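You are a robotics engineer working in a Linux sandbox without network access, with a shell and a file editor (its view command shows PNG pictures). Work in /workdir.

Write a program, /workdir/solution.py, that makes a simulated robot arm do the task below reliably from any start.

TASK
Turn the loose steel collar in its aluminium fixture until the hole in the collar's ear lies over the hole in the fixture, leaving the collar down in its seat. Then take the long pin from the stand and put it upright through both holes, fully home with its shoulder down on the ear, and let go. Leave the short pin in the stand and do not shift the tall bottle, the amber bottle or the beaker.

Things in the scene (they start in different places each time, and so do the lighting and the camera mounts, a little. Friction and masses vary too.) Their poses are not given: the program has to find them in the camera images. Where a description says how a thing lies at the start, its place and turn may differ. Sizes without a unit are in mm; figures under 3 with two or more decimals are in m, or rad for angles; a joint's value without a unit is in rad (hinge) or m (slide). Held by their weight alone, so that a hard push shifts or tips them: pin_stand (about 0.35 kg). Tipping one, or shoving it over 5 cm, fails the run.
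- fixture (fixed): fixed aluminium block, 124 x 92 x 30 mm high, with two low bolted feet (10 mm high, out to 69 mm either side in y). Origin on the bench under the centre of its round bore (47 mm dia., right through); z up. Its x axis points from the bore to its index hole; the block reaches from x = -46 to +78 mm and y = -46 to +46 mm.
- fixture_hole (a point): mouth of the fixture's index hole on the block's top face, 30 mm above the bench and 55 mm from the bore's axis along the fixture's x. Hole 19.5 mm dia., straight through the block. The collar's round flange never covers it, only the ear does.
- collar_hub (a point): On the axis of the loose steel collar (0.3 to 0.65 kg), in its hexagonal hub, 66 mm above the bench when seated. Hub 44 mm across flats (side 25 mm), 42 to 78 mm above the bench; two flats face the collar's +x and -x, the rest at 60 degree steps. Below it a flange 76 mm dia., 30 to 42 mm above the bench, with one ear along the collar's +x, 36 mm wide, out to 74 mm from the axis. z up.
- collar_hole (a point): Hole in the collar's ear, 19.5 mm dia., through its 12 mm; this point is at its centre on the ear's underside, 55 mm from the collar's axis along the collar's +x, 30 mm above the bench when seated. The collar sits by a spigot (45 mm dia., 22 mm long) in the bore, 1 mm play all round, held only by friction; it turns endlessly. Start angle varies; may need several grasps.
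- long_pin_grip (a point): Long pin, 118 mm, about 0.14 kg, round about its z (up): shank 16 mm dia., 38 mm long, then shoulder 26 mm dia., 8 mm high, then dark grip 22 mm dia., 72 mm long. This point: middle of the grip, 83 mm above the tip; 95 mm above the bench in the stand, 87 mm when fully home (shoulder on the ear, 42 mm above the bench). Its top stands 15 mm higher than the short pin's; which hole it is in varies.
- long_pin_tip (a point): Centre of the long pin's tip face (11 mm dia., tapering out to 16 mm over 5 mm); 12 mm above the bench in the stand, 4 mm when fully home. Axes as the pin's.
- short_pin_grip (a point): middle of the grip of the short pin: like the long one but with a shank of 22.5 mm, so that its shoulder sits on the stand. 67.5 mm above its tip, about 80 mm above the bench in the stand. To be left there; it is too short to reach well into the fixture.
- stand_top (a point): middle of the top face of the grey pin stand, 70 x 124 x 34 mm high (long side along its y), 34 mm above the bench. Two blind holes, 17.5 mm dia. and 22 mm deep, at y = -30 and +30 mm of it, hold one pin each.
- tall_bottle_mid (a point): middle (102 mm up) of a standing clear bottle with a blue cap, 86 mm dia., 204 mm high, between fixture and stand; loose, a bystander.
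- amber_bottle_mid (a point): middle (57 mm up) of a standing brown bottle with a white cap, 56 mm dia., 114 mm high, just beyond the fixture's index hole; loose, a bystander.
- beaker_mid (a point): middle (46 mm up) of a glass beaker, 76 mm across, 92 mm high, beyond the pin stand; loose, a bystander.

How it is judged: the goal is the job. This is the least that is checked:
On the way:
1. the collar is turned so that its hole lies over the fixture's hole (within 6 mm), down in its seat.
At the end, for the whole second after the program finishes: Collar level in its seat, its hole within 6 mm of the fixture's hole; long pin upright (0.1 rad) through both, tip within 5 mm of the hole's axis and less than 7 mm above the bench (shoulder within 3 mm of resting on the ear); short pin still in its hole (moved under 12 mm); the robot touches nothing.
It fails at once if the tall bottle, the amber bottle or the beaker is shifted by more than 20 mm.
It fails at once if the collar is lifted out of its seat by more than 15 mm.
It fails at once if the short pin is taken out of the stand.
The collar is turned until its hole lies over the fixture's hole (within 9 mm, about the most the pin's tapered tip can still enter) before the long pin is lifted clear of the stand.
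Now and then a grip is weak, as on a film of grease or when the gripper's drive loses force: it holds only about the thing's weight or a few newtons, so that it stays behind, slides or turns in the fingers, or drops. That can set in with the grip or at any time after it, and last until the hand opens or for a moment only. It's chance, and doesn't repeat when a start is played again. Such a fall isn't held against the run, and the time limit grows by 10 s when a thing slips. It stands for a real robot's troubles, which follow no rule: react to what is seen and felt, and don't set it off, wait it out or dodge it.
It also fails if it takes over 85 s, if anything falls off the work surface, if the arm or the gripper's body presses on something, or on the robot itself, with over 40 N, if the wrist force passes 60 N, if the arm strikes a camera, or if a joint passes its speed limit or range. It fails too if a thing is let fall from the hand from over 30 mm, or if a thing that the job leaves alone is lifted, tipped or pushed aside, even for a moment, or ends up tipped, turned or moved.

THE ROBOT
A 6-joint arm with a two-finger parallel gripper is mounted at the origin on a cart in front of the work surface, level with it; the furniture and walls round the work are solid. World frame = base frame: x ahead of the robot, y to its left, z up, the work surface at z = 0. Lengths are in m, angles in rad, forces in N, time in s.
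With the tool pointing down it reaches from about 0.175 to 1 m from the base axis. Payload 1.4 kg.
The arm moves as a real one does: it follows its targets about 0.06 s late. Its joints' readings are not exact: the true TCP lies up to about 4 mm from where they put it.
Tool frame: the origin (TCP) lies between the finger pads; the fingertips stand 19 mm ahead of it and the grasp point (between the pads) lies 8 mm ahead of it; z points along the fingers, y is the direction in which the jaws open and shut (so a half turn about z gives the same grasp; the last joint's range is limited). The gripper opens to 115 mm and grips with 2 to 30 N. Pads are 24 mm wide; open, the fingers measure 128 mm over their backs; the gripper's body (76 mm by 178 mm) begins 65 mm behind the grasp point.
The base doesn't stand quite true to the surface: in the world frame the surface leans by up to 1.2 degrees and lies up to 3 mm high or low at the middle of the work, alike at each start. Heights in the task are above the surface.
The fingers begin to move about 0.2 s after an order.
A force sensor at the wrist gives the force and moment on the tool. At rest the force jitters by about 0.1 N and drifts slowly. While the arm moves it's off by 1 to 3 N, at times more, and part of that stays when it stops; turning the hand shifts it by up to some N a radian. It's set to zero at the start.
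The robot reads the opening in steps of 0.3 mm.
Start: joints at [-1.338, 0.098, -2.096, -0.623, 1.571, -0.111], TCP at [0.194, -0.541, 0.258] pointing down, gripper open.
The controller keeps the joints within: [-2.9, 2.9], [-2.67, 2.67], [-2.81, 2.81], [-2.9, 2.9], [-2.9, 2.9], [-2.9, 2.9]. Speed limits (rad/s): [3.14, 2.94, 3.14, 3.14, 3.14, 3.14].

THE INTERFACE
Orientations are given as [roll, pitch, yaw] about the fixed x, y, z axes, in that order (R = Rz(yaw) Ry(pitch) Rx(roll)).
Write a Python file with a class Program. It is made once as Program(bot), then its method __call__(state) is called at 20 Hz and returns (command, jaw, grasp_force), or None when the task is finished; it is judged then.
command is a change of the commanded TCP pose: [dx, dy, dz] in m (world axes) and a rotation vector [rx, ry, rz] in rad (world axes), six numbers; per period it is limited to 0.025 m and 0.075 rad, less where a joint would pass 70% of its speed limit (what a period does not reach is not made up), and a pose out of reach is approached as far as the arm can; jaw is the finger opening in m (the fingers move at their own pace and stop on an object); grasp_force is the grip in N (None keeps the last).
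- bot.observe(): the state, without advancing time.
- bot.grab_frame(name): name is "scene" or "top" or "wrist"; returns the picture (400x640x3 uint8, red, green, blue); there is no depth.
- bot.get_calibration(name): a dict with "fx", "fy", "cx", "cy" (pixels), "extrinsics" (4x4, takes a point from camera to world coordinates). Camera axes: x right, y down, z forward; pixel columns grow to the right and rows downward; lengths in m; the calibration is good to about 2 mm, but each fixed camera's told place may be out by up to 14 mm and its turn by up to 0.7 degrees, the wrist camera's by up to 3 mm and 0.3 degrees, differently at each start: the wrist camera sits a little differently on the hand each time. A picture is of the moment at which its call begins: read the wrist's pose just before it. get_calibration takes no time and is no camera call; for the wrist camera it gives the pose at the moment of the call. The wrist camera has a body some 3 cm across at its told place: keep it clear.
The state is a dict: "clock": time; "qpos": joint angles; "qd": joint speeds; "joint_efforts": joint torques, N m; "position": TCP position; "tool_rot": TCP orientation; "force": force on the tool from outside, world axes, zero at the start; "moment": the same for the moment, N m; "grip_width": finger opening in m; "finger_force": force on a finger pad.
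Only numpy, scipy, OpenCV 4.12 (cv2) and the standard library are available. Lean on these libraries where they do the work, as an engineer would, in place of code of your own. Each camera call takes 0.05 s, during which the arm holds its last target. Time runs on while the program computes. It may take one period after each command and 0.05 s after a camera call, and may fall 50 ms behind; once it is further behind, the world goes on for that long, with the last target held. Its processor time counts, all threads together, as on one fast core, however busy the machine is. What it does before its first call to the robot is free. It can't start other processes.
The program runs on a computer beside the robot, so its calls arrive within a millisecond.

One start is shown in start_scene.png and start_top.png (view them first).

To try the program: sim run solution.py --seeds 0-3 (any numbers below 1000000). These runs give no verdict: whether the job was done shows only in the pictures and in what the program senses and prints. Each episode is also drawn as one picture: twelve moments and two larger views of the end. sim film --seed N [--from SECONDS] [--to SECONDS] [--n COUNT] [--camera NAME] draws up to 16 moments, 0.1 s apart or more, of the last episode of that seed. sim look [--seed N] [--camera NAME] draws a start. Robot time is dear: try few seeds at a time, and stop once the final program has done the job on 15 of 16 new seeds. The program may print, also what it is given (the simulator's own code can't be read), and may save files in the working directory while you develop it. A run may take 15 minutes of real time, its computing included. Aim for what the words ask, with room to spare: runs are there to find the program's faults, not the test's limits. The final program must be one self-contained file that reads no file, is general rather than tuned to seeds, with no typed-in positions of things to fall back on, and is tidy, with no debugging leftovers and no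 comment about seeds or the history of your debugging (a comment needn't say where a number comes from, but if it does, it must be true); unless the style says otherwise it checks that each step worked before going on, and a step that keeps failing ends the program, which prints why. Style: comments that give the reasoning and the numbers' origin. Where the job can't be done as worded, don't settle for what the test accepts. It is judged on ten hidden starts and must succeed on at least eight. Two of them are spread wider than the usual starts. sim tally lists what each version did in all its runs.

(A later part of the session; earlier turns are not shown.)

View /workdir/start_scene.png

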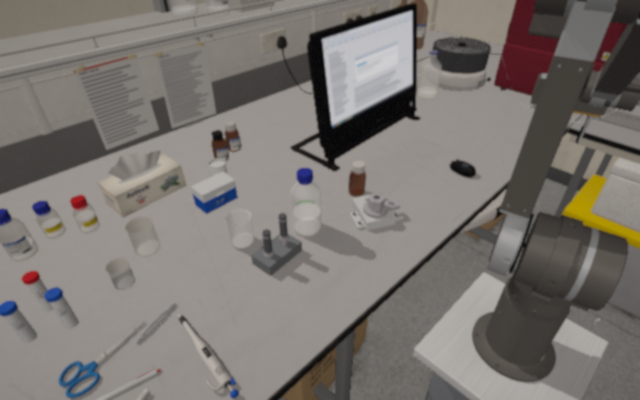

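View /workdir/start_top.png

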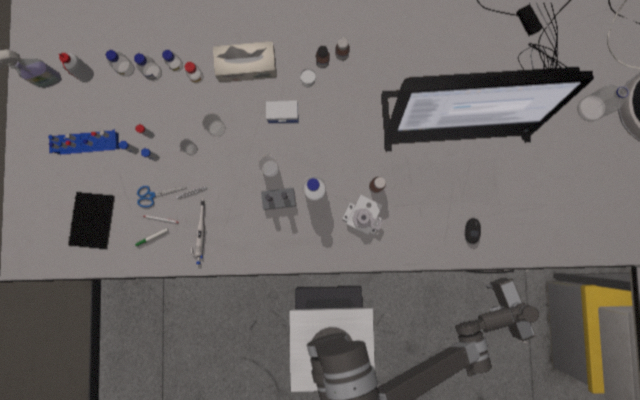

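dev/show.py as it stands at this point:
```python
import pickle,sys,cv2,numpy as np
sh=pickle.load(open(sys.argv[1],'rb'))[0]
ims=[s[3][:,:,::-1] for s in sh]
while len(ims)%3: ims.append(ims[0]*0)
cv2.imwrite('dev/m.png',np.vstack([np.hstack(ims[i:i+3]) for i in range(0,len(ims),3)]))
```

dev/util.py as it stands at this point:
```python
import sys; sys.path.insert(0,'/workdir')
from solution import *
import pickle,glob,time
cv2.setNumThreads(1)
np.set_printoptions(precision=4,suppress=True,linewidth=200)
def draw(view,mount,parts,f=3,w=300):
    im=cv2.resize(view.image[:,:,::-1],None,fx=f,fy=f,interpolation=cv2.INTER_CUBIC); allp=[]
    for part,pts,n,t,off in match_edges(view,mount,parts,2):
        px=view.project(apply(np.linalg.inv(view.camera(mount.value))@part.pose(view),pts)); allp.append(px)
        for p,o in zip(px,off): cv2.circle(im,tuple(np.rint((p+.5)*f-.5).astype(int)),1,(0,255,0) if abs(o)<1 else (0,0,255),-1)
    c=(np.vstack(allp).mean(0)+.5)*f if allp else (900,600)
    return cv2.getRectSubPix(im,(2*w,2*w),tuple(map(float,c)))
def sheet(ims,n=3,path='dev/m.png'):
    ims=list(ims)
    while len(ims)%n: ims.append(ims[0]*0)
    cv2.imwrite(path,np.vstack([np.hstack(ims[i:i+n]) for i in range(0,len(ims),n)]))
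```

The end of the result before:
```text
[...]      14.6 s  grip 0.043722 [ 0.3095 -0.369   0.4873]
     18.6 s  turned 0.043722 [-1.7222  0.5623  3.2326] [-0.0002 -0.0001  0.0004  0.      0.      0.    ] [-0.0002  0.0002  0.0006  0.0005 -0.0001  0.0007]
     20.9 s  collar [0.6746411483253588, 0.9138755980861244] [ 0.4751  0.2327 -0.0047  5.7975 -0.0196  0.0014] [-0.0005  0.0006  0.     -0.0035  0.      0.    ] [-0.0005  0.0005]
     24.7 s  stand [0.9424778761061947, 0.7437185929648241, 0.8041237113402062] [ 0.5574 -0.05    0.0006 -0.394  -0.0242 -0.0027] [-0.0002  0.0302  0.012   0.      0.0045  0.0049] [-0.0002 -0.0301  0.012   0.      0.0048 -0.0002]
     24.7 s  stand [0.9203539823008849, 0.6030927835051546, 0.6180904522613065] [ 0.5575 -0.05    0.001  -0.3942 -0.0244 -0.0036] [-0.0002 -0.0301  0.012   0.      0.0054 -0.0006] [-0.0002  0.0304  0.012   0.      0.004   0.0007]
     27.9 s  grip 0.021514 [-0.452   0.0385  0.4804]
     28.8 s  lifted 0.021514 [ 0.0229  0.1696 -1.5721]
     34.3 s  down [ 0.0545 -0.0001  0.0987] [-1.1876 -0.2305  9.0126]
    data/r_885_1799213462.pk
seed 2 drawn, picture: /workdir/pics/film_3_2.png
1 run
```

```bash
cd /workdir; python3 dev/show.py data/r_885*; cat > dev/lg.py <<'E'
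from util import *
sh,log,parts=pickle.load(open(sys.argv[1],'rb'))
for st,t,j in log:
    if float(sys.argv[2])<=st['clock']<=float(sys.argv[3]): print(f"{st['clock']:.2f}",np.round(st['position']*1e3,1),np.round((st['position']-t[:3])*1e3,1),round(t[3],2),st['force'].round(1),st['moment'].round(2),round(st['grip_width']*1e3,1),round(st['finger_force'],1))
E
python3 dev/lg.py data/r_885* 13 19 | awk 'NR%3==0'; python3 dev/lg.py data/r_885* 27 35.5 | awk 'NR%2==0'
```

View /workdir/dev/m.png

```text
13.10 [476.7 235.1  85.2] [ 1.5  0.8 11.7] 0.74 [0.3 0.6 0.2] [ 0.04 -0.01 -0.  ] 70.1 0.0
13.25 [474.1 233.7  69.5] [-1.1 -0.6 -0.9] 0.74 [-0.2  0.7 -0.4] [ 0.03 -0.01  0.  ] 70.1 0.0
13.40 [474.4 233.7  68.9] [-0.8 -0.5 -1.5] 0.74 [-0.1  0.1  0. ] [ 0.04 -0.01  0.  ] 70.1 0.0
13.55 [475.3 234.   71.3] [ 0.1 -0.2  0.9] 0.74 [-0.3  0.3  0. ] [ 0.04 -0.01  0.01] 70.1 0.0
13.70 [475.4 234.   71.4] [ 0.3 -0.4  2.2] 0.74 [-0.3  0.2 -0. ] [0.03 0.   0.  ] 70.1 0.0
13.85 [475.6 234.   70.5] [ 0.8 -0.5  1.8] 0.74 [-0.   0.1 -0.1] [ 0.03 -0.01 -0.  ] 70.1 0.0
14.00 [475.1 234.1  69.4] [ 0.4 -0.6  0.4] 0.74 [-0.2  0.1 -0.1] [ 0.04 -0.    0.  ] 70.1 0.0
14.15 [475.  234.5  69.4] [ 0.3 -0.2  0.4] 0.74 [-0.1  0.3 -0. ] [ 0.03 -0.01  0.01] 70.1 0.0
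14.30 [474.9 234.6  69.4] [ 0.2 -0.1  0.3] 0.74 [-0.   0.3 -0. ] [ 0.04 -0.01  0.  ] 60.0 0.0
14.45 [474.8 234.6  69.4] [ 0.1 -0.1  0.3] 0.74 [-0.4 -0.4  1.3] [0.03 0.2  0.01] 43.7 30.0
14.60 [474.8 234.6  69.4] [ 0.2 -0.1  0.3] 0.74 [ 0.1 -0.2  0.4] [0.07 0.08 0.01] 43.7 30.0
14.75 [474.7 234.5  69.4] [ 0.  -0.2  0.3] 0.72 [-0.  -0.4 -0. ] [0.06 0.1  0.02] 43.7 30.0
14.90 [474.5 234.5  69.4] [-0.1 -0.2  0.3] 0.69 [-0.7 -0.2  0. ] [0.07 0.18 0.04] 43.7 30.0
15.05 [474.5 234.5  69.4] [-0.2 -0.2  0.3] 0.63 [-1.3 -0.4  0.6] [0.07 0.34 0.05] 43.7 30.0
15.20 [474.5 234.5  69.4] [-0.2 -0.2  0.4] 0.56 [-1.1 -0.1  0.7] [0.09 0.38 0.06] 43.7 30.0
15.35 [474.5 234.6  69.5] [-0.2 -0.1  0.4] 0.47 [-1.5 -0.3  1.4] [0.11 0.41 0.07] 43.7 30.0
15.50 [474.4 234.7  69.4] [-0.3 -0.   0.4] 0.37 [-1.7 -0.3  1.5] [0.15 0.44 0.07] 43.7 30.0
15.65 [474.4 234.7  69.5] [-0.2  0.   0.4] 0.25 [-1.2 -0.5  1.8] [0.13 0.44 0.07] 43.7 30.0
15.80 [474.5 234.7  69.6] [-0.2  0.   0.5] 0.12 [-1.2 -0.3  2.6] [0.15 0.42 0.07] 43.7 30.0
15.95 [474.5 234.7  69.6] [-0.2  0.   0.5] -0.03 [-0.6 -1.1  2.6] [0.18 0.41 0.08] 43.7 30.0
16.10 [474.5 234.7  69.6] [-0.2  0.   0.6] -0.18 [-1.6 -0.7  2.5] [0.15 0.36 0.09] 43.7 30.0
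16.25 [474.5 234.8  69.7] [-0.2  0.1  0.6] -0.34 [-1.5 -1.1  2.9] [0.11 0.41 0.08] 43.7 30.0
16.40 [474.5 234.7  69.6] [-0.2  0.   0.6] -0.5 [-1.  -1.1  2.9] [0.07 0.44 0.07] 43.7 30.0
16.55 [474.5 234.7  69.7] [-0.2  0.   0.6] -0.66 [-1.4 -1.4  3.3] [0.03 0.5  0.07] 43.7 30.0
16.70 [474.5 234.7  69.7] [-0.2  0.   0.6] -0.83 [-2.1 -1.1  3.9] [0.04 0.55 0.08] 43.7 30.0
16.85 [474.4 234.7  69.7] [-0.2  0.1  0.6] -0.99 [-1.5 -1.2  3.8] [0.09 0.55 0.07] 43.7 29.9
17.00 [474.4 234.7  69.8] [-0.2  0.1  0.6] -1.15 [-1.4 -1.2  3.3] [0.13 0.56 0.07] 43.7 29.9
17.15 [474.3 234.8  69.8] [-0.3  0.1  0.6] -1.3 [-2.4 -0.7  3.7] [0.18 0.56 0.07] 43.7 29.9
17.30 [474.3 234.8  69.9] [-0.3  0.2  0.6] -1.44 [-1.9 -0.5  4.2] [0.21 0.57 0.07] 43.7 29.9
17.45 [474.3 234.8  69.9] [-0.3  0.2  0.6] -1.57 [-1.8 -0.3  3.3] [0.25 0.55 0.07] 43.7 29.9
17.60 [474.3 234.8  69.9] [-0.3  0.2  0.6] -1.69 [-1.6 -0.5  4.4] [0.29 0.54 0.07] 43.7 29.9
17.75 [474.2 234.8  70. ] [-0.3  0.2  0.6] -1.79 [-2.3 -0.6  3. ] [0.31 0.51 0.07] 43.7 29.9
17.90 [474.2 234.9  70. ] [-0.3  0.2  0.6] -1.88 [-2.3 -0.5  3.7] [0.33 0.49 0.06] 43.7 29.9
18.05 [474.2 234.9  70. ] [-0.4  0.2  0.6] -1.95 [-1.8 -0.4  3.8] [0.34 0.48 0.07] 43.7 29.9
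18.20 [474.2 234.9  70. ] [-0.4  0.2  0.6] -2.01 [-1.8 -0.3  3.6] [0.37 0.47 0.07] 43.7 29.9
18.35 [474.2 234.9  70. ] [-0.4  0.2  0.6] -2.04 [-1.9 -0.2  3.9] [0.38 0.47 0.06] 43.7 29.9
18.50 [474.2 234.9  70. ] [-0.3  0.3  0.6] -2.05 [-2.1  0.5  3.8] [0.44 0.48 0.07] 43.7 29.9
18.65 [474.3 234.8  70.1] [-0.2  0.2  0.6] -2.05 [-1.9  0.7  3.2] [0.51 0.41 0.05] 43.7 29.9
18.80 [474.4 234.8  70.1] [-0.1  0.2  0.6] -2.05 [-1.3  1.1  2.1] [0.57 0.29 0.04] 43.7 29.9
18.95 [474.4 234.3  69.9] [-0.1 -0.4  0.5] -2.05 [-0.1 -0.1 -0.1] [0.02 0.01 0.01] 53.8 0.0
27.08 [568.9 -20.1 109.1] [ 0.3 -0.   2.3] -1.22 [-0.1  0.  -0. ] [ 0.02  0.   -0.  ] 45.1 0.0
27.18 [568.8 -20.3 108.6] [ 0.2 -0.3  2.5] -1.22 [-0.1 -0.1  0.1] [ 0.02  0.   -0.  ] 45.1 0.0
27.28 [568.6 -20.2 107.4] [ 0.  -0.2  1.3] -1.22 [ 0.  -0.  -0.2] [ 0.02 -0.    0.  ] 45.1 0.0
27.38 [568.5 -20.1 106.8] [-0.1 -0.2  0.7] -1.22 [-0.2 -0.  -0.1] [ 0.02 -0.   -0.  ] 45.1 0.0
27.53 [568.6 -20.1 106.7] [-0.  -0.2  0.6] -1.22 [-0.1 -0.3  0. ] [ 0.01 -0.01  0.  ] 45.1 0.0
27.63 [568.6 -20.1 106.8] [ 0.  -0.2  0.7] -1.22 [-0.1 -0.2  0. ] [ 0.02 -0.01  0.  ] 45.1 0.0
27.73 [568.6 -20.1 106.7] [ 0.  -0.2  0.6] -1.22 [-0.2 -0.   0.1] [ 0.02 -0.01  0.01] 35.0 0.0
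27.83 [568.6 -20.1 106.6] [ 0.  -0.1  0.5] -1.22 [-0.4 -0.5 -0.4] [-0.04  0.07  0.  ] 21.5 30.1
27.93 [568.6 -20.1 106.6] [ 0.  -0.1  0.5] -1.22 [-0.4 -0.3  0.4] [-0.03  0.06  0.  ] 21.5 30.0
28.08 [568.7 -20.1 106.6] [ 0.  -0.2 -1.4] -1.22 [-0.4 -0.3  0.5] [-0.03  0.05  0.01] 21.5 30.0
28.18 [568.1 -20.  106.8] [-0.5 -0.2 -6.7] -1.22 [-0.3 -0.3 -1.9] [ 0.02 -0.    0.  ] 21.5 30.0
28.28 [567.6 -19.9 111.1] [ -1.1  -0.2 -10.3] -1.22 [ 0.7 -0.4 -2.2] [ 0.01 -0.21  0.01] 21.5 30.0
28.38 [568.  -20.1 120.1] [-0.7 -0.5 -9.8] -1.22 [ 0.1  0.  -1.4] [ 0.01 -0.01  0.  ] 21.5 30.0
28.48 [568.8 -20.3 130.6] [ 0.1 -0.8 -6.6] -1.22 [ 0.3  0.5 -1.3] [ 0.01 -0.01 -0.  ] 21.5 30.0
28.58 [569.3 -20.2 139.1] [ 0.5 -0.7 -2.7] -1.22 [ 0.1  0.  -1.4] [ 0.01 -0.    0.  ] 21.5 30.0
28.68 [569.4 -19.9 144.1] [ 0.7 -0.5  1.2] -1.22 [ 0.4 -0.1 -1.3] [ 0.02 -0.    0.01] 21.5 30.0
28.78 [569.3 -19.7 144.9] [ 0.5 -0.3  0.5] -1.22 [ 0.1 -0.1 -1.7] [0.01 0.01 0.  ] 21.5 30.0
28.93 [568.3 -19.6 143.9] [ -0.4  -0.1 -12.2] -1.22 [ 0.2 -0.1 -2.3] [ 0.02 -0.03  0.  ] 21.5 30.0
29.03 [566.1 -19.2 149.9] [ -2.6   0.2 -28. ] -1.22 [-0.2 -0.3 -3.3] [0.03 0.01 0.  ] 21.5 30.0
29.13 [566.1 -19.2 170.8] [ -2.7   0.2 -36.3] -1.22 [ 0.6 -0.2 -2.8] [ 0.03 -0.01  0.  ] 21.5 30.0
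29.23 [567.  -19.3 201.7] [ -1.8   0.1 -38.1] -1.22 [ 0.3 -0.9 -0.8] [ 0.02 -0.01  0.  ] 21.5 30.0
29.33 [567.7 -19.4 236.7] [ -1.1  -0.  -35.1] -1.22 [ 0.6  0.  -1.8] [ 0.02 -0.01 -0.  ] 21.5 30.0
29.43 [568.3 -19.5 271.1] [ -0.5  -0.  -27.9] -1.22 [ 0.5 -0.2 -1.3] [0.03 0.01 0.  ] 21.5 30.0
29.53 [568.9 -19.5 300.4] [  0.5  -1.9 -17.4] -1.22 [ 0.9  0.4 -0.4] [0.01 0.01 0.01] 21.5 30.0
29.63 [569.3 -18.1 321. ] [  3.2 -12.7  -4.8] -1.22 [ 0.3 -1.9 -0.4] [-0.08 -0.02  0.01] 21.5 30.0
29.73 [567.7  -7.6 329.9] [  6.  -24.6   3.9] -1.22 [ 0.1 -1.  -0.3] [-0.09 -0.02  0.01] 21.5 30.0
29.83 [562.7  14.5 327.9] [  7.  -32.9   1.9] -1.22 [-0.  -1.3 -2.2] [-0.05 -0.02  0.  ] 21.5 30.0
29.93 [555.6  44.8 324.8] [  6.8 -37.9  -1.2] -1.22 [-0.8 -2.1 -2.9] [-0.02 -0.    0.01] 21.5 30.0
30.03 [548.5  80.3 324.7] [  6.9 -39.   -1.3] -1.22 [-0.1 -1.2 -1.8] [ 0.   -0.01  0.  ] 21.5 30.0
30.13 [541.1 117.3 325.2] [  6.1 -36.1  -0.8] -1.22 [-0.4 -0.  -1.6] [ 0.04 -0.01  0.01] 21.5 30.0
30.23 [533.7 152.1 325.6] [  4.3 -29.6  -0.4] -1.22 [-0.4  1.  -1.4] [0.08 0.01 0.02] 21.5 30.0
30.33 [528.  181.2 325.8] [  2.5 -19.9   1.2] -1.22 [-0.4  0.5 -1.3] [0.11 0.02 0.01] 21.5 30.0
30.43 [524.4 201.6 325. ] [ 0.5 -8.2 11.8] -1.22 [-0.4  0.6 -1.4] [ 0.13  0.04 -0.  ] 21.5 30.0
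30.53 [524.5 211.5 317.9] [ 0.7  1.3 26.3] -1.22 [-0.2  1.3 -0.4] [ 0.13  0.   -0.01] 21.5 30.0
30.63 [524.6 212.1 297.3] [ 0.8  1.9 34.8] -1.22 [-0.4 -0.3 -0.5] [ 0.02  0.01 -0.  ] 21.5 30.0
30.73 [523.6 211.3 267.2] [-0.2  1.1 37.3] -1.22 [-0.5 -0.4 -0.4] [ 0.02  0.   -0.01] 21.5 30.0
30.83 [522.9 210.9 233.3] [-0.9  0.7 35.4] -1.22 [-0.6 -0.7 -1.3] [ 0.02  0.   -0.  ] 21.5 30.0
30.93 [522.3 210.7 199.6] [-1.5  0.4 28.9] -1.22 [-0.3 -0.7 -1.6] [ 0.01 -0.    0.01] 21.5 30.0
31.03 [521.7 210.4 170.1] [-2.2  0.2 18.2] -1.22 [-0.  -0.3 -2.7] [ 0.03 -0.01 -0.01] 21.5 30.0
31.13 [521.1 210.2 148.8] [-2.8 -0.   4.9] -1.22 [-0.2 -0.5 -2.9] [ 0.03 -0.01  0.  ] 21.5 30.0
31.23 [520.9 210.  139.1] [-2.9 -0.2 -4.6] -1.22 [ 0.1 -0.4 -3. ] [0.03 0.   0.01] 21.5 30.0
31.33 [522.1 210.2 141. ] [-1.8 -0.  -2.7] -1.22 [ 0.1 -0.6 -1.6] [0.03 0.   0.  ] 21.5 30.0
31.43 [523.9 210.5 145.4] [0.1 0.3 1.7] -1.22 [ 0.2 -0.3 -1. ] [ 0.03 -0.02 -0.01] 21.5 30.0
31.53 [524.4 210.5 146.5] [0.8 0.4 3.8] -1.22 [-0.  -0.1 -1.5] [ 0.02  0.   -0.01] 21.5 30.0
31.63 [524.5 210.3 146.1] [1.3 0.3 5.2] -1.22 [-0.  -0.2 -1.6] [0.01 0.   0.01] 21.5 30.0
31.73 [524.1 210.1 143.7] [1.1 0.1 3.3] -1.22 [-0.  -0.4 -1.5] [ 0.02 -0.   -0.  ] 21.5 30.0
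31.83 [523.4 210.  141.5] [ 0.4 -0.1  1.1] -1.22 [ 0.2 -0.1 -1.9] [ 0.02 -0.    0.01] 21.5 30.0
31.98 [523.2 209.9 141.1] [ 0.3 -0.   2.7] -1.22 [-0.1  0.1 -1.6] [ 0.02  0.01 -0.01] 21.5 30.0
32.08 [523.5 210.  140.1] [0.6 0.1 3.7] -1.22 [-0.  -0.1 -1.6] [ 0.02 -0.02  0.01] 21.5 30.0
32.18 [523.1 209.9 137.3] [ 0.1 -0.   2.9] -1.22 [-0.   0.2 -1.7] [0.03 0.   0.  ] 21.5 30.0
32.28 [522.9 209.8 134.7] [-0.1 -0.1  2.3] -1.22 [ 0.1  0.  -1.6] [ 0.01 -0.01  0.  ] 21.5 30.0
32.38 [522.9 209.7 132.7] [-0.  -0.1  2.3] -1.22 [-0.   0.2 -1.5] [ 0.03 -0.01  0.  ] 21.5 30.0
32.48 [523.  209.7 130.9] [ 0.  -0.1  2.5] -1.22 [-0.3 -0.3 -1.4] [0.03 0.   0.  ] 21.5 30.0
32.58 [523.  209.7 129. ] [ 0.1 -0.1  2.6] -1.22 [-0.3 -0.3 -1.5] [ 0.03 -0.01 -0.  ] 21.5 30.0
32.68 [523.  209.6 127. ] [ 0.  -0.1  2.6] -1.22 [-0.1 -0.2 -1.5] [ 0.02 -0.01  0.  ] 21.5 30.0
32.78 [523.  209.6 124.9] [ 0.  -0.1  2.5] -1.22 [ 0.1 -0.2 -1.5] [ 0.02 -0.   -0.  ] 21.5 30.0
32.88 [523.  209.5 122.9] [ 0.  -0.1  2.5] -1.22 [-0.3 -0.  -1.7] [ 0.02  0.   -0.  ] 21.5 30.0
32.98 [523.  209.5 121. ] [ 0.1 -0.1  2.6] -1.22 [-0.2 -0.  -1.5] [0.02 0.   0.  ] 21.5 30.0
33.08 [523.  209.5 118.9] [ 0.  -0.1  2.5] -1.22 [-0.3 -0.2 -1.5] [ 0.03 -0.   -0.01] 21.5 30.0
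33.18 [523.  209.4 116.9] [ 0.  -0.1  2.5] -1.22 [-0.1 -0.2 -1.5] [0.03 0.   0.  ] 21.5 30.0
33.28 [523.  209.4 114.9] [ 0.  -0.1  2.5] -1.22 [-0.1 -0.  -1.7] [ 0.02 -0.    0.  ] 21.5 30.0
33.38 [523.  209.4 113. ] [ 0.  -0.1  2.6] -1.22 [-0.2 -0.  -1.6] [ 0.03 -0.    0.01] 21.5 30.0
33.48 [523.  209.3 111. ] [ 0.  -0.1  2.6] -1.22 [ 0.  -0.  -1.4] [ 0.02 -0.   -0.  ] 21.5 30.0
33.58 [523.  209.3 109. ] [ 0.1 -0.1  2.5] -1.22 [-0.2  0.  -1.5] [ 0.02 -0.    0.  ] 21.5 30.0
33.68 [522.9 209.2 106.9] [-0.  -0.1  2.5] -1.22 [-0.3 -0.2 -1.5] [ 0.02 -0.    0.01] 21.5 30.0
33.78 [523.  209.2 104.9] [ 0.  -0.1  2.5] -1.22 [-0.4 -0.1 -1.4] [ 0.02  0.   -0.  ] 21.5 30.0
33.88 [523.  209.2 103. ] [ 0.  -0.1  2.5] -1.22 [-0.4 -0.2 -1.6] [ 0.02 -0.01 -0.  ] 21.5 30.0
33.98 [522.9 209.1 100.9] [ 0.  -0.1  2.5] -1.22 [ 0.1 -0.4 -1.6] [ 0.02 -0.01  0.  ] 21.5 30.0
34.08 [522.9 209.1  98.9] [ 0.  -0.   2.5] -1.22 [ 0.2  0.1 -1.3] [ 0.02 -0.01  0.  ] 21.5 30.0
34.18 [522.9 209.   96.9] [ 0.  -0.1  2.5] -1.22 [-0.1  0.  -1.5] [ 0.03 -0.01 -0.01] 21.5 30.0
34.28 [522.9 209.   95. ] [ 0.  -0.1  2.5] -1.22 [ 0.2 -0.1 -1.2] [ 0.02 -0.   -0.01] 21.5 30.0
34.38 [524.1 209.3  94.4] [1.2 0.2 2. ] -1.22 [-2.6 -0.3 11.5] [-0.08  0.52 -0.01] 21.5 30.0
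34.53 [524.4 209.4  94.4] [1.5 0.4 2. ] -1.22 [-2.4 -0.3  9.8] [-0.05  0.48 -0.01] 21.5 30.0
34.63 [524.4 209.4  94.4] [1.5 0.4 2. ] -1.22 [-2.4 -0.1  9.8] [-0.06  0.47 -0.01] 21.5 30.0
34.73 [523.9 209.3  93.8] [1.  0.2 1.4] -1.22 [-0.7 -0.1 -0.7] [ 0.02  0.03 -0.01] 25.0 0.0
34.83 [523.3 209.1  93.3] [0.4 0.  0.9] -1.22 [-0.2 -0.1 -0.1] [0.01 0.   0.  ] 38.5 0.0
34.93 [523.2 209.   93.1] [ 0.3 -0.   0.7] -1.22 [-0.2 -0.1  0. ] [ 0.03 -0.    0.  ] 44.1 0.0
35.03 [523.1 209.   93.1] [ 0.2 -0.   0.7] -1.22 [-0.1 -0.1 -0.1] [ 0.02  0.   -0.  ] 44.8 0.0
35.13 [523. 209.  93.] [ 0.1 -0.1 -5.3] -1.22 [-0. -0.  0.] [ 0.02 -0.01  0.  ] 45.1 0.0
35.23 [521.4 208.5  94.6] [ -1.5  -0.6 -18.7] -1.22 [ 0.4 -0.2 -1. ] [ 0.03 -0.01  0.01] 45.1 0.0
35.33 [520.2 208.1 107.5] [ -2.7  -1.  -24.6] -1.22 [-0.2 -0.2 -0.9] [ 0.02  0.   -0.01] 45.1 0.0
35.43 [521.1 208.4 128.7] [ -1.8  -0.7 -18.3] -1.22 [-0.3  0.9  0.1] [ 0.03 -0.    0.  ] 45.1 0.0
```

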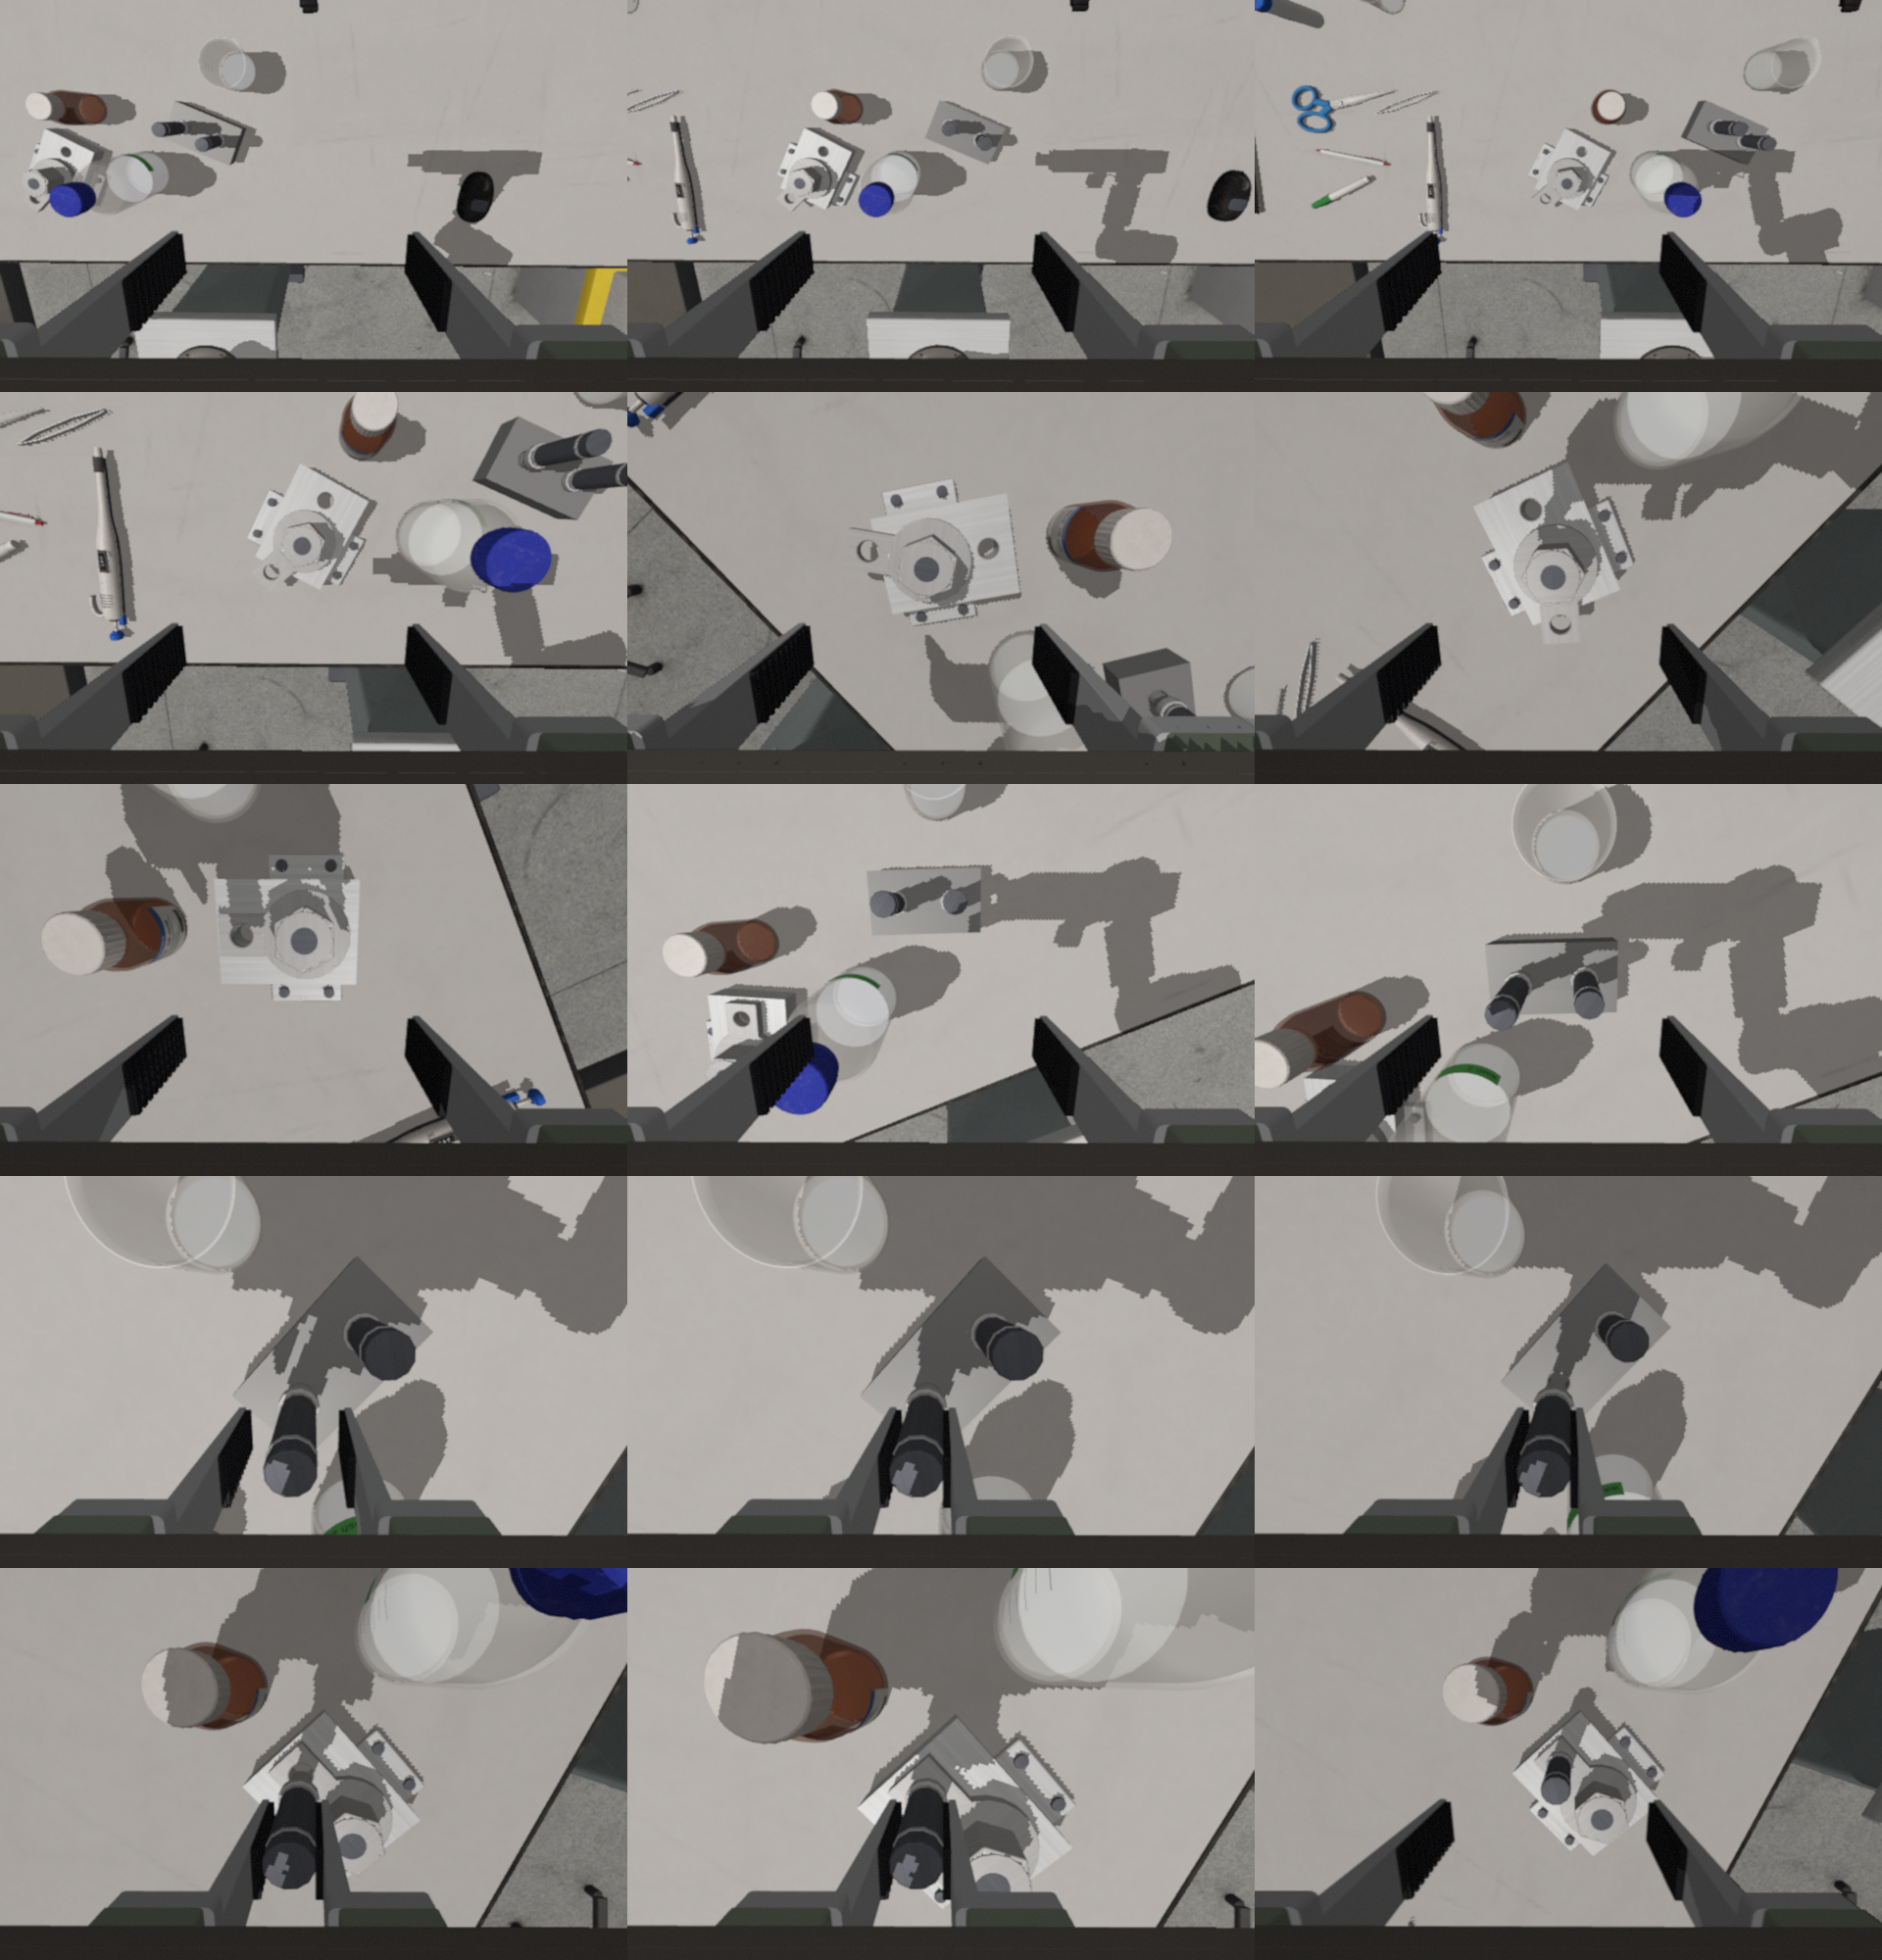

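```bash
cd /workdir; cat > dev/t4.py <<'E'
from util import *
sh,log,parts=pickle.load(open(glob.glob('data/r_885*')[0],'rb'))
V=[View(im,c,st) for n,st,c,im in sh]
mount=Part(None,None,parts['mount'],np.zeros(6))
ims=[]
for i in (10,11,12,13):
    h=Part(LONG_PIN,'tool',[0,0,.096,0,np.pi,0],[.002,.001,.005,0,.01,.03])
    print(fit([V[i]],mount,[h],[h]),h.value); ims.append(draw(V[i],mount,[h],4))
fx=Part(FIXTURE,None,parts['fixture'],[.002]*3+[.01]*3);co=Part(COLLAR,fx,parts['collar'],[.001,.001,0,.1,0,0])
p=Part(LONG_PIN,fx,[.055,0,.004,0,0,0],[.001,.001,.01,0,.02,.02])
print(fit([V[14]],mount,[fx,co,p],[fx,co,p]),p.value,co.value,fx.value);ims.append(draw(V[14],mount,[fx,co,p],4))
ims.append(draw(V[6],mount,[fx,co],4))
sheet(ims)
# kinematics
L=log+pickle.load(open(glob.glob('data/a_*')[0],'rb'))[1]
Q=np.array([l[0]['qpos'] for l in L]);P=np.array([l[0]['position'] for l in L]);Z=np.array([tool_pose(l[0])[:3,2] for l in L])
def fk(p):
    h,r0,a2,a3,a3o,l5,l6,d=p; q1,q2,q3,q4=Q.T[:4]; t3=q2-q3; t4=t3+q4
    r=r0+a2*np.sin(q2)+a3*np.sin(t3)+a3o*np.cos(t3)+l5*np.sin(t4); z=h+a2*np.cos(q2)+a3*np.cos(t3)-a3o*np.sin(t3)+l5*np.cos(t4)
    return np.c_[r*np.cos(q1)-d*np.sin(q1),r*np.sin(q1)+d*np.cos(q1),z]+l6*Z
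r=least_squares(lambda p:(fk(p)-P).ravel(),[.2,0,.4,.4,0,.1,.2,.06]);print(r.x,np.abs(r.fun).max(),r.fun.std())
E
python3 dev/t4.py; sim film --seed 2 --from 14 --to 34 --n 4 --camera scene
```

View /workdir/dev/m.png

```text
[np.float64(0.8461538461538461)] [-0.0018 -0.0002  0.098   0.      3.1408 -0.    ]
[np.float64(0.8717948717948718)] [-0.0019 -0.0002  0.0981  0.      3.1415 -0.    ]
[np.float64(0.8461538461538461)] [-0.0019 -0.0002  0.0981  0.      3.1412 -0.    ]
[np.float64(0.775)] [0.0009 0.0006 0.0943 0.     3.1431 0.    ]
[np.float64(0.9119170984455959), np.float64(0.8695652173913043), np.float64(0.9594594594594594)] [ 0.0548  0.0008 -0.007   0.     -0.0241 -0.0152] [-0.0008  0.0005  0.     -0.0019  0.      0.    ] [ 0.4757  0.2325 -0.0037  5.7974 -0.0202 -0.0026]
[0.277  0.     0.4344 0.4439 0.     0.1684 0.1929 0.0639] 4.440892098500626e-16 9.97653261393162e-17
picture: /workdir/pics/part_0_2.png
```

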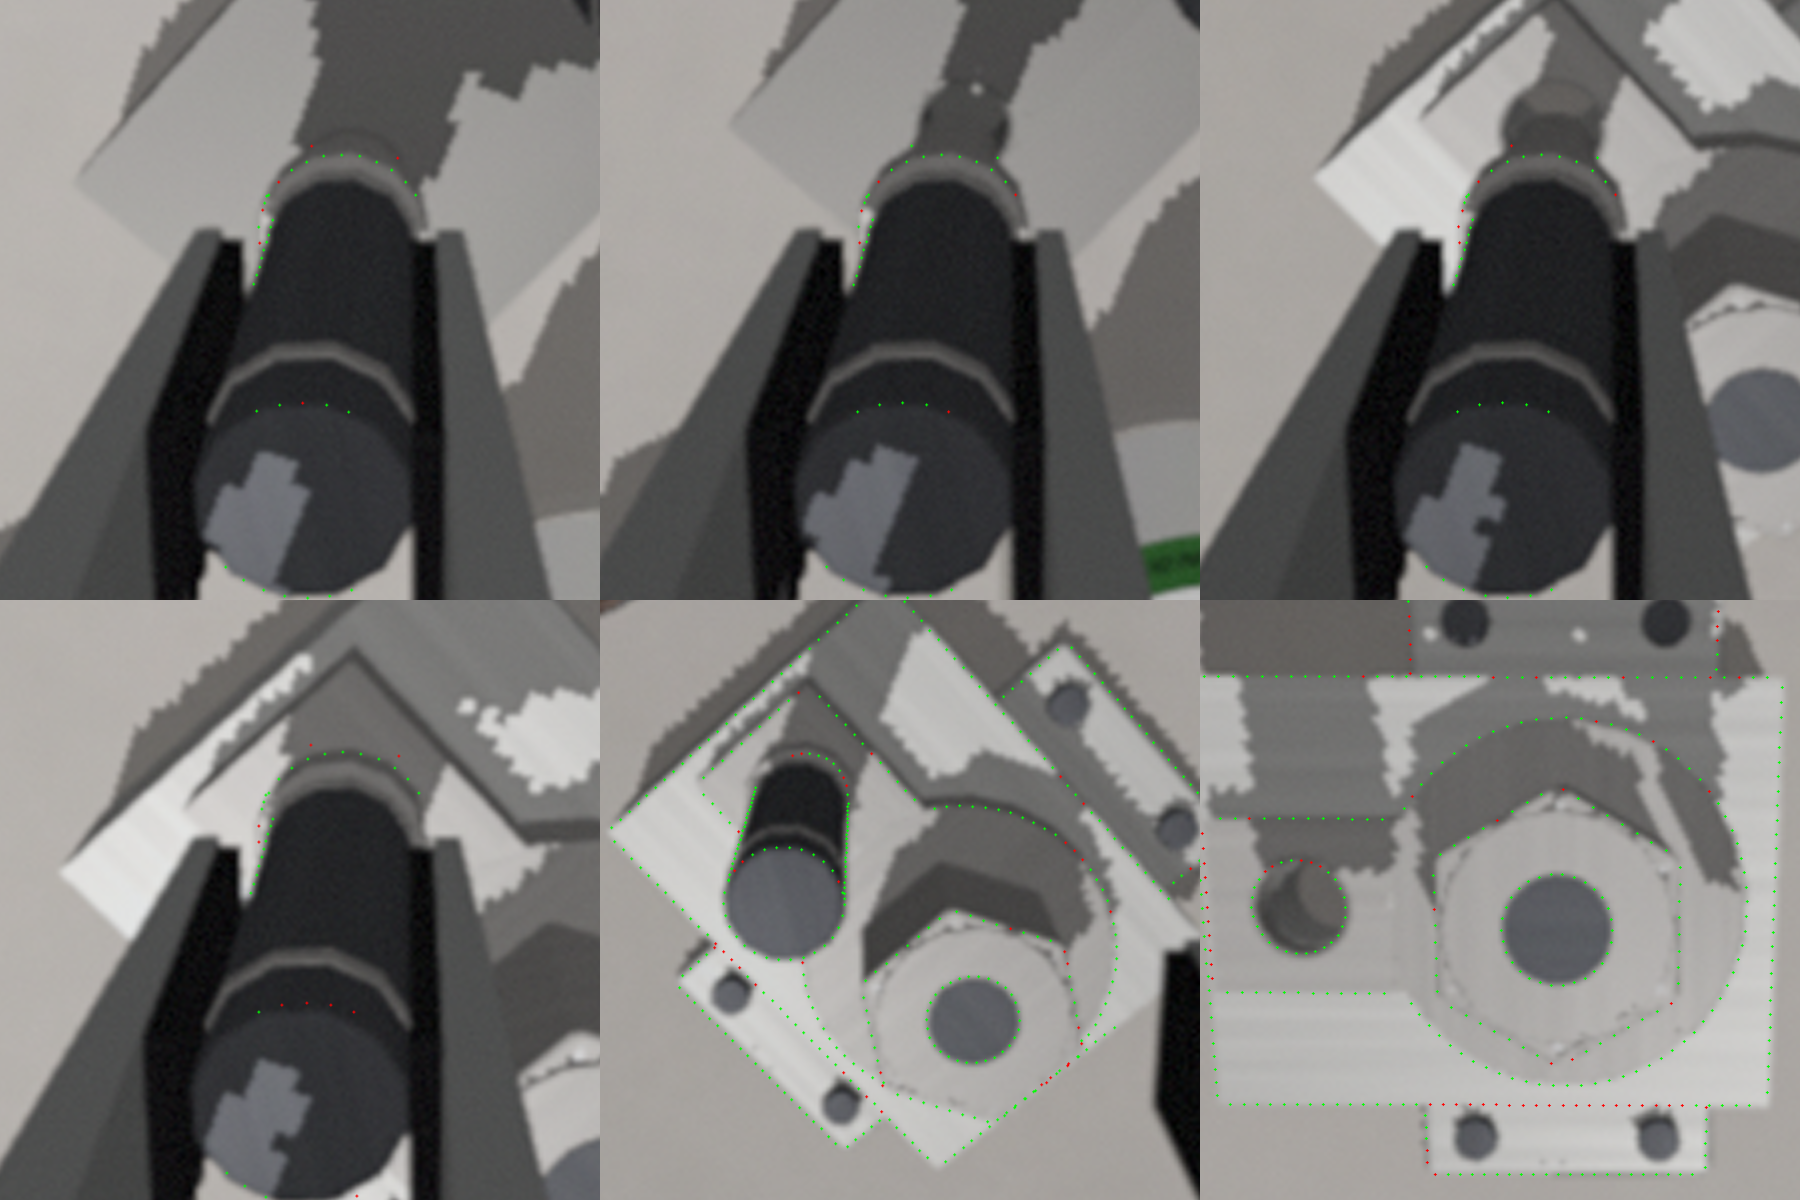

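```bash
cd /workdir; cat > dev/t5.py <<'E'
from util import *
sh,log,parts=pickle.load(open(glob.glob('data/r_885*')[0],'rb'))
V=[View(im,c,st) for n,st,c,im in sh]
mount=Part(None,None,parts['mount'],np.zeros(6))
st=Part(STAND,None,parts['stand'],[.002]*3+[.01]*3)
fit([V[8],V[9]],mount,[st],[st]);print(st.value)
cols=[]
for v in (V[3],V[8],V[9]):
  for y in (.03,-.03):
    T=st.pose()@pose((0,y,.012)); C=v.camera(mount.value); eye=apply(np.linalg.inv(T),C[:3,3]); a0=np.arctan2(eye[1],eye[0])
    z,a=np.meshgrid(np.arange(140,0,-.125)*MM,a0+np.linspace(-1.5,1.5,200),indexing='ij')
    P=np.stack([.011*np.cos(a),.011*np.sin(a),z],-1).reshape(-1,3)
    im=v.sample(v.image,v.project(apply(np.linalg.inv(C)@T,P)).reshape(*z.shape,2))
    im=cv2.convertScaleAbs(im,alpha=1.7)
    for h in range(0,140,10): cv2.putText(im,f'-{h}',(0,int((140-h)*8)+4),0,.45,(0,255,0))
    cols.append(im)
sheet(cols,6)
E
python3 dev/t5.py
```

View /workdir/dev/m.png

View /workdir/pics/part_0_2.png

```text
[ 0.5574 -0.0502  0.0017 -0.3913 -0.026   0.0052]
```

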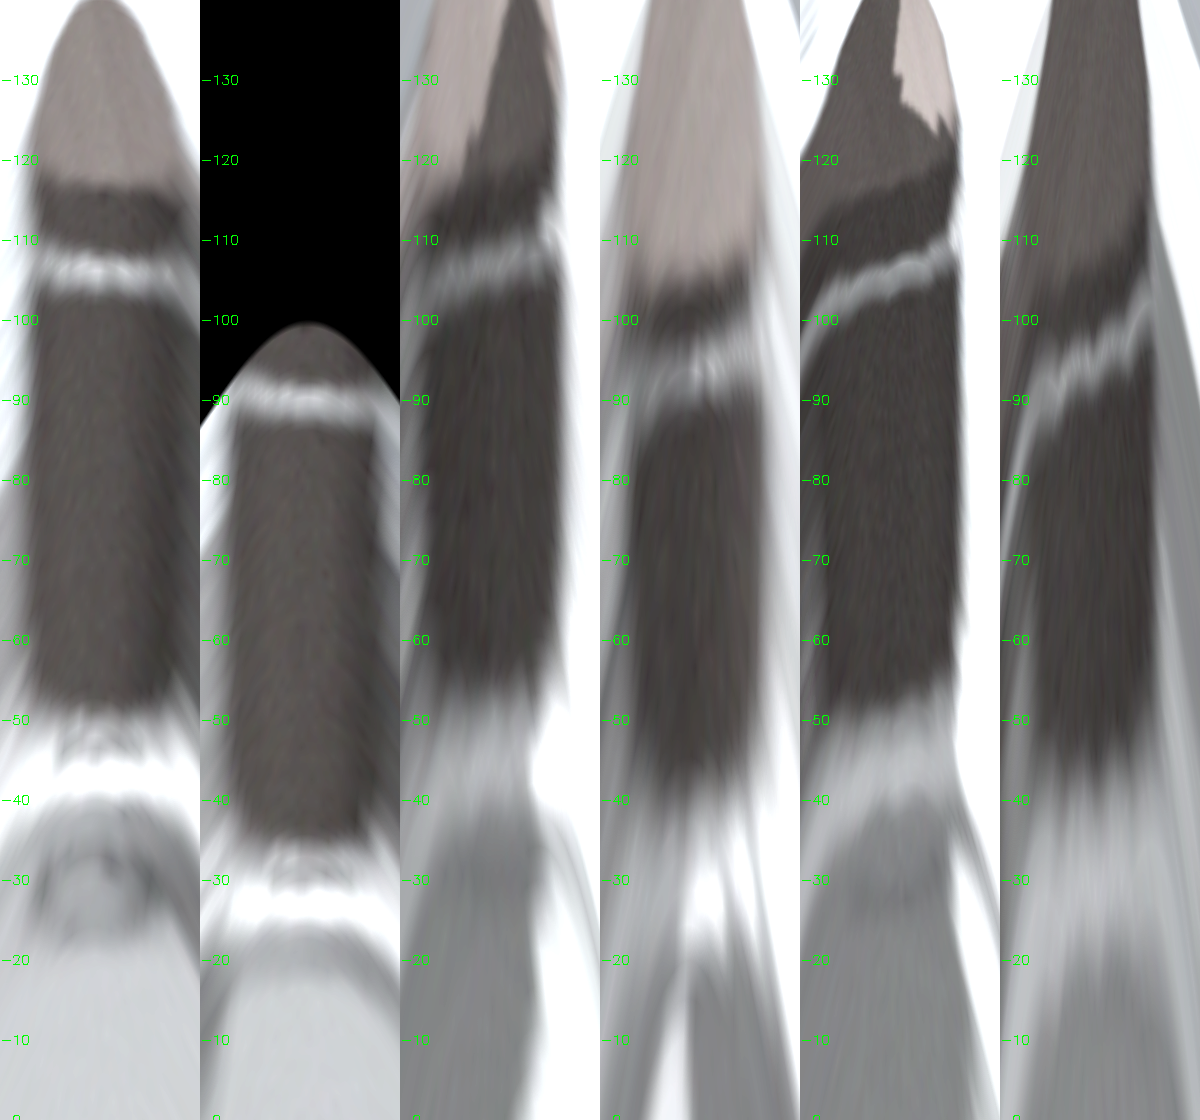

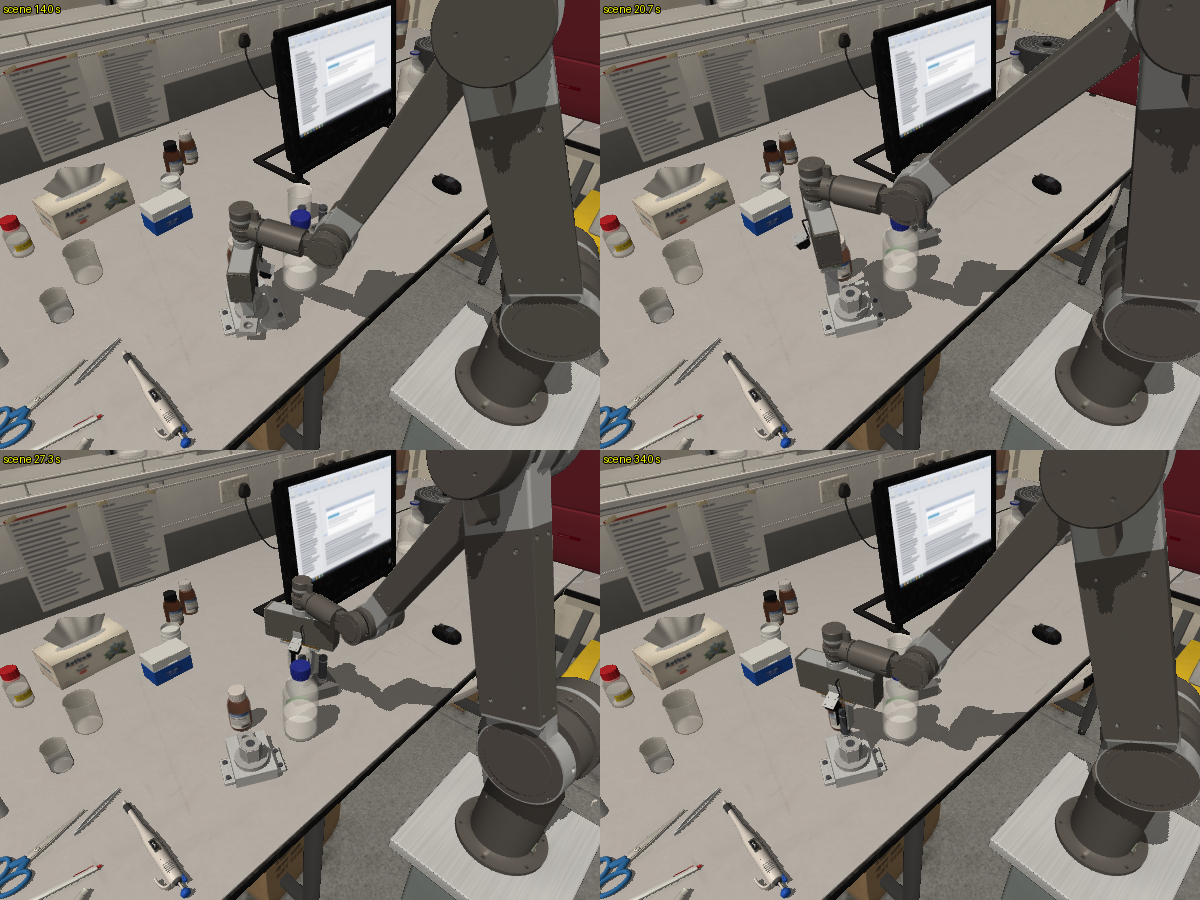

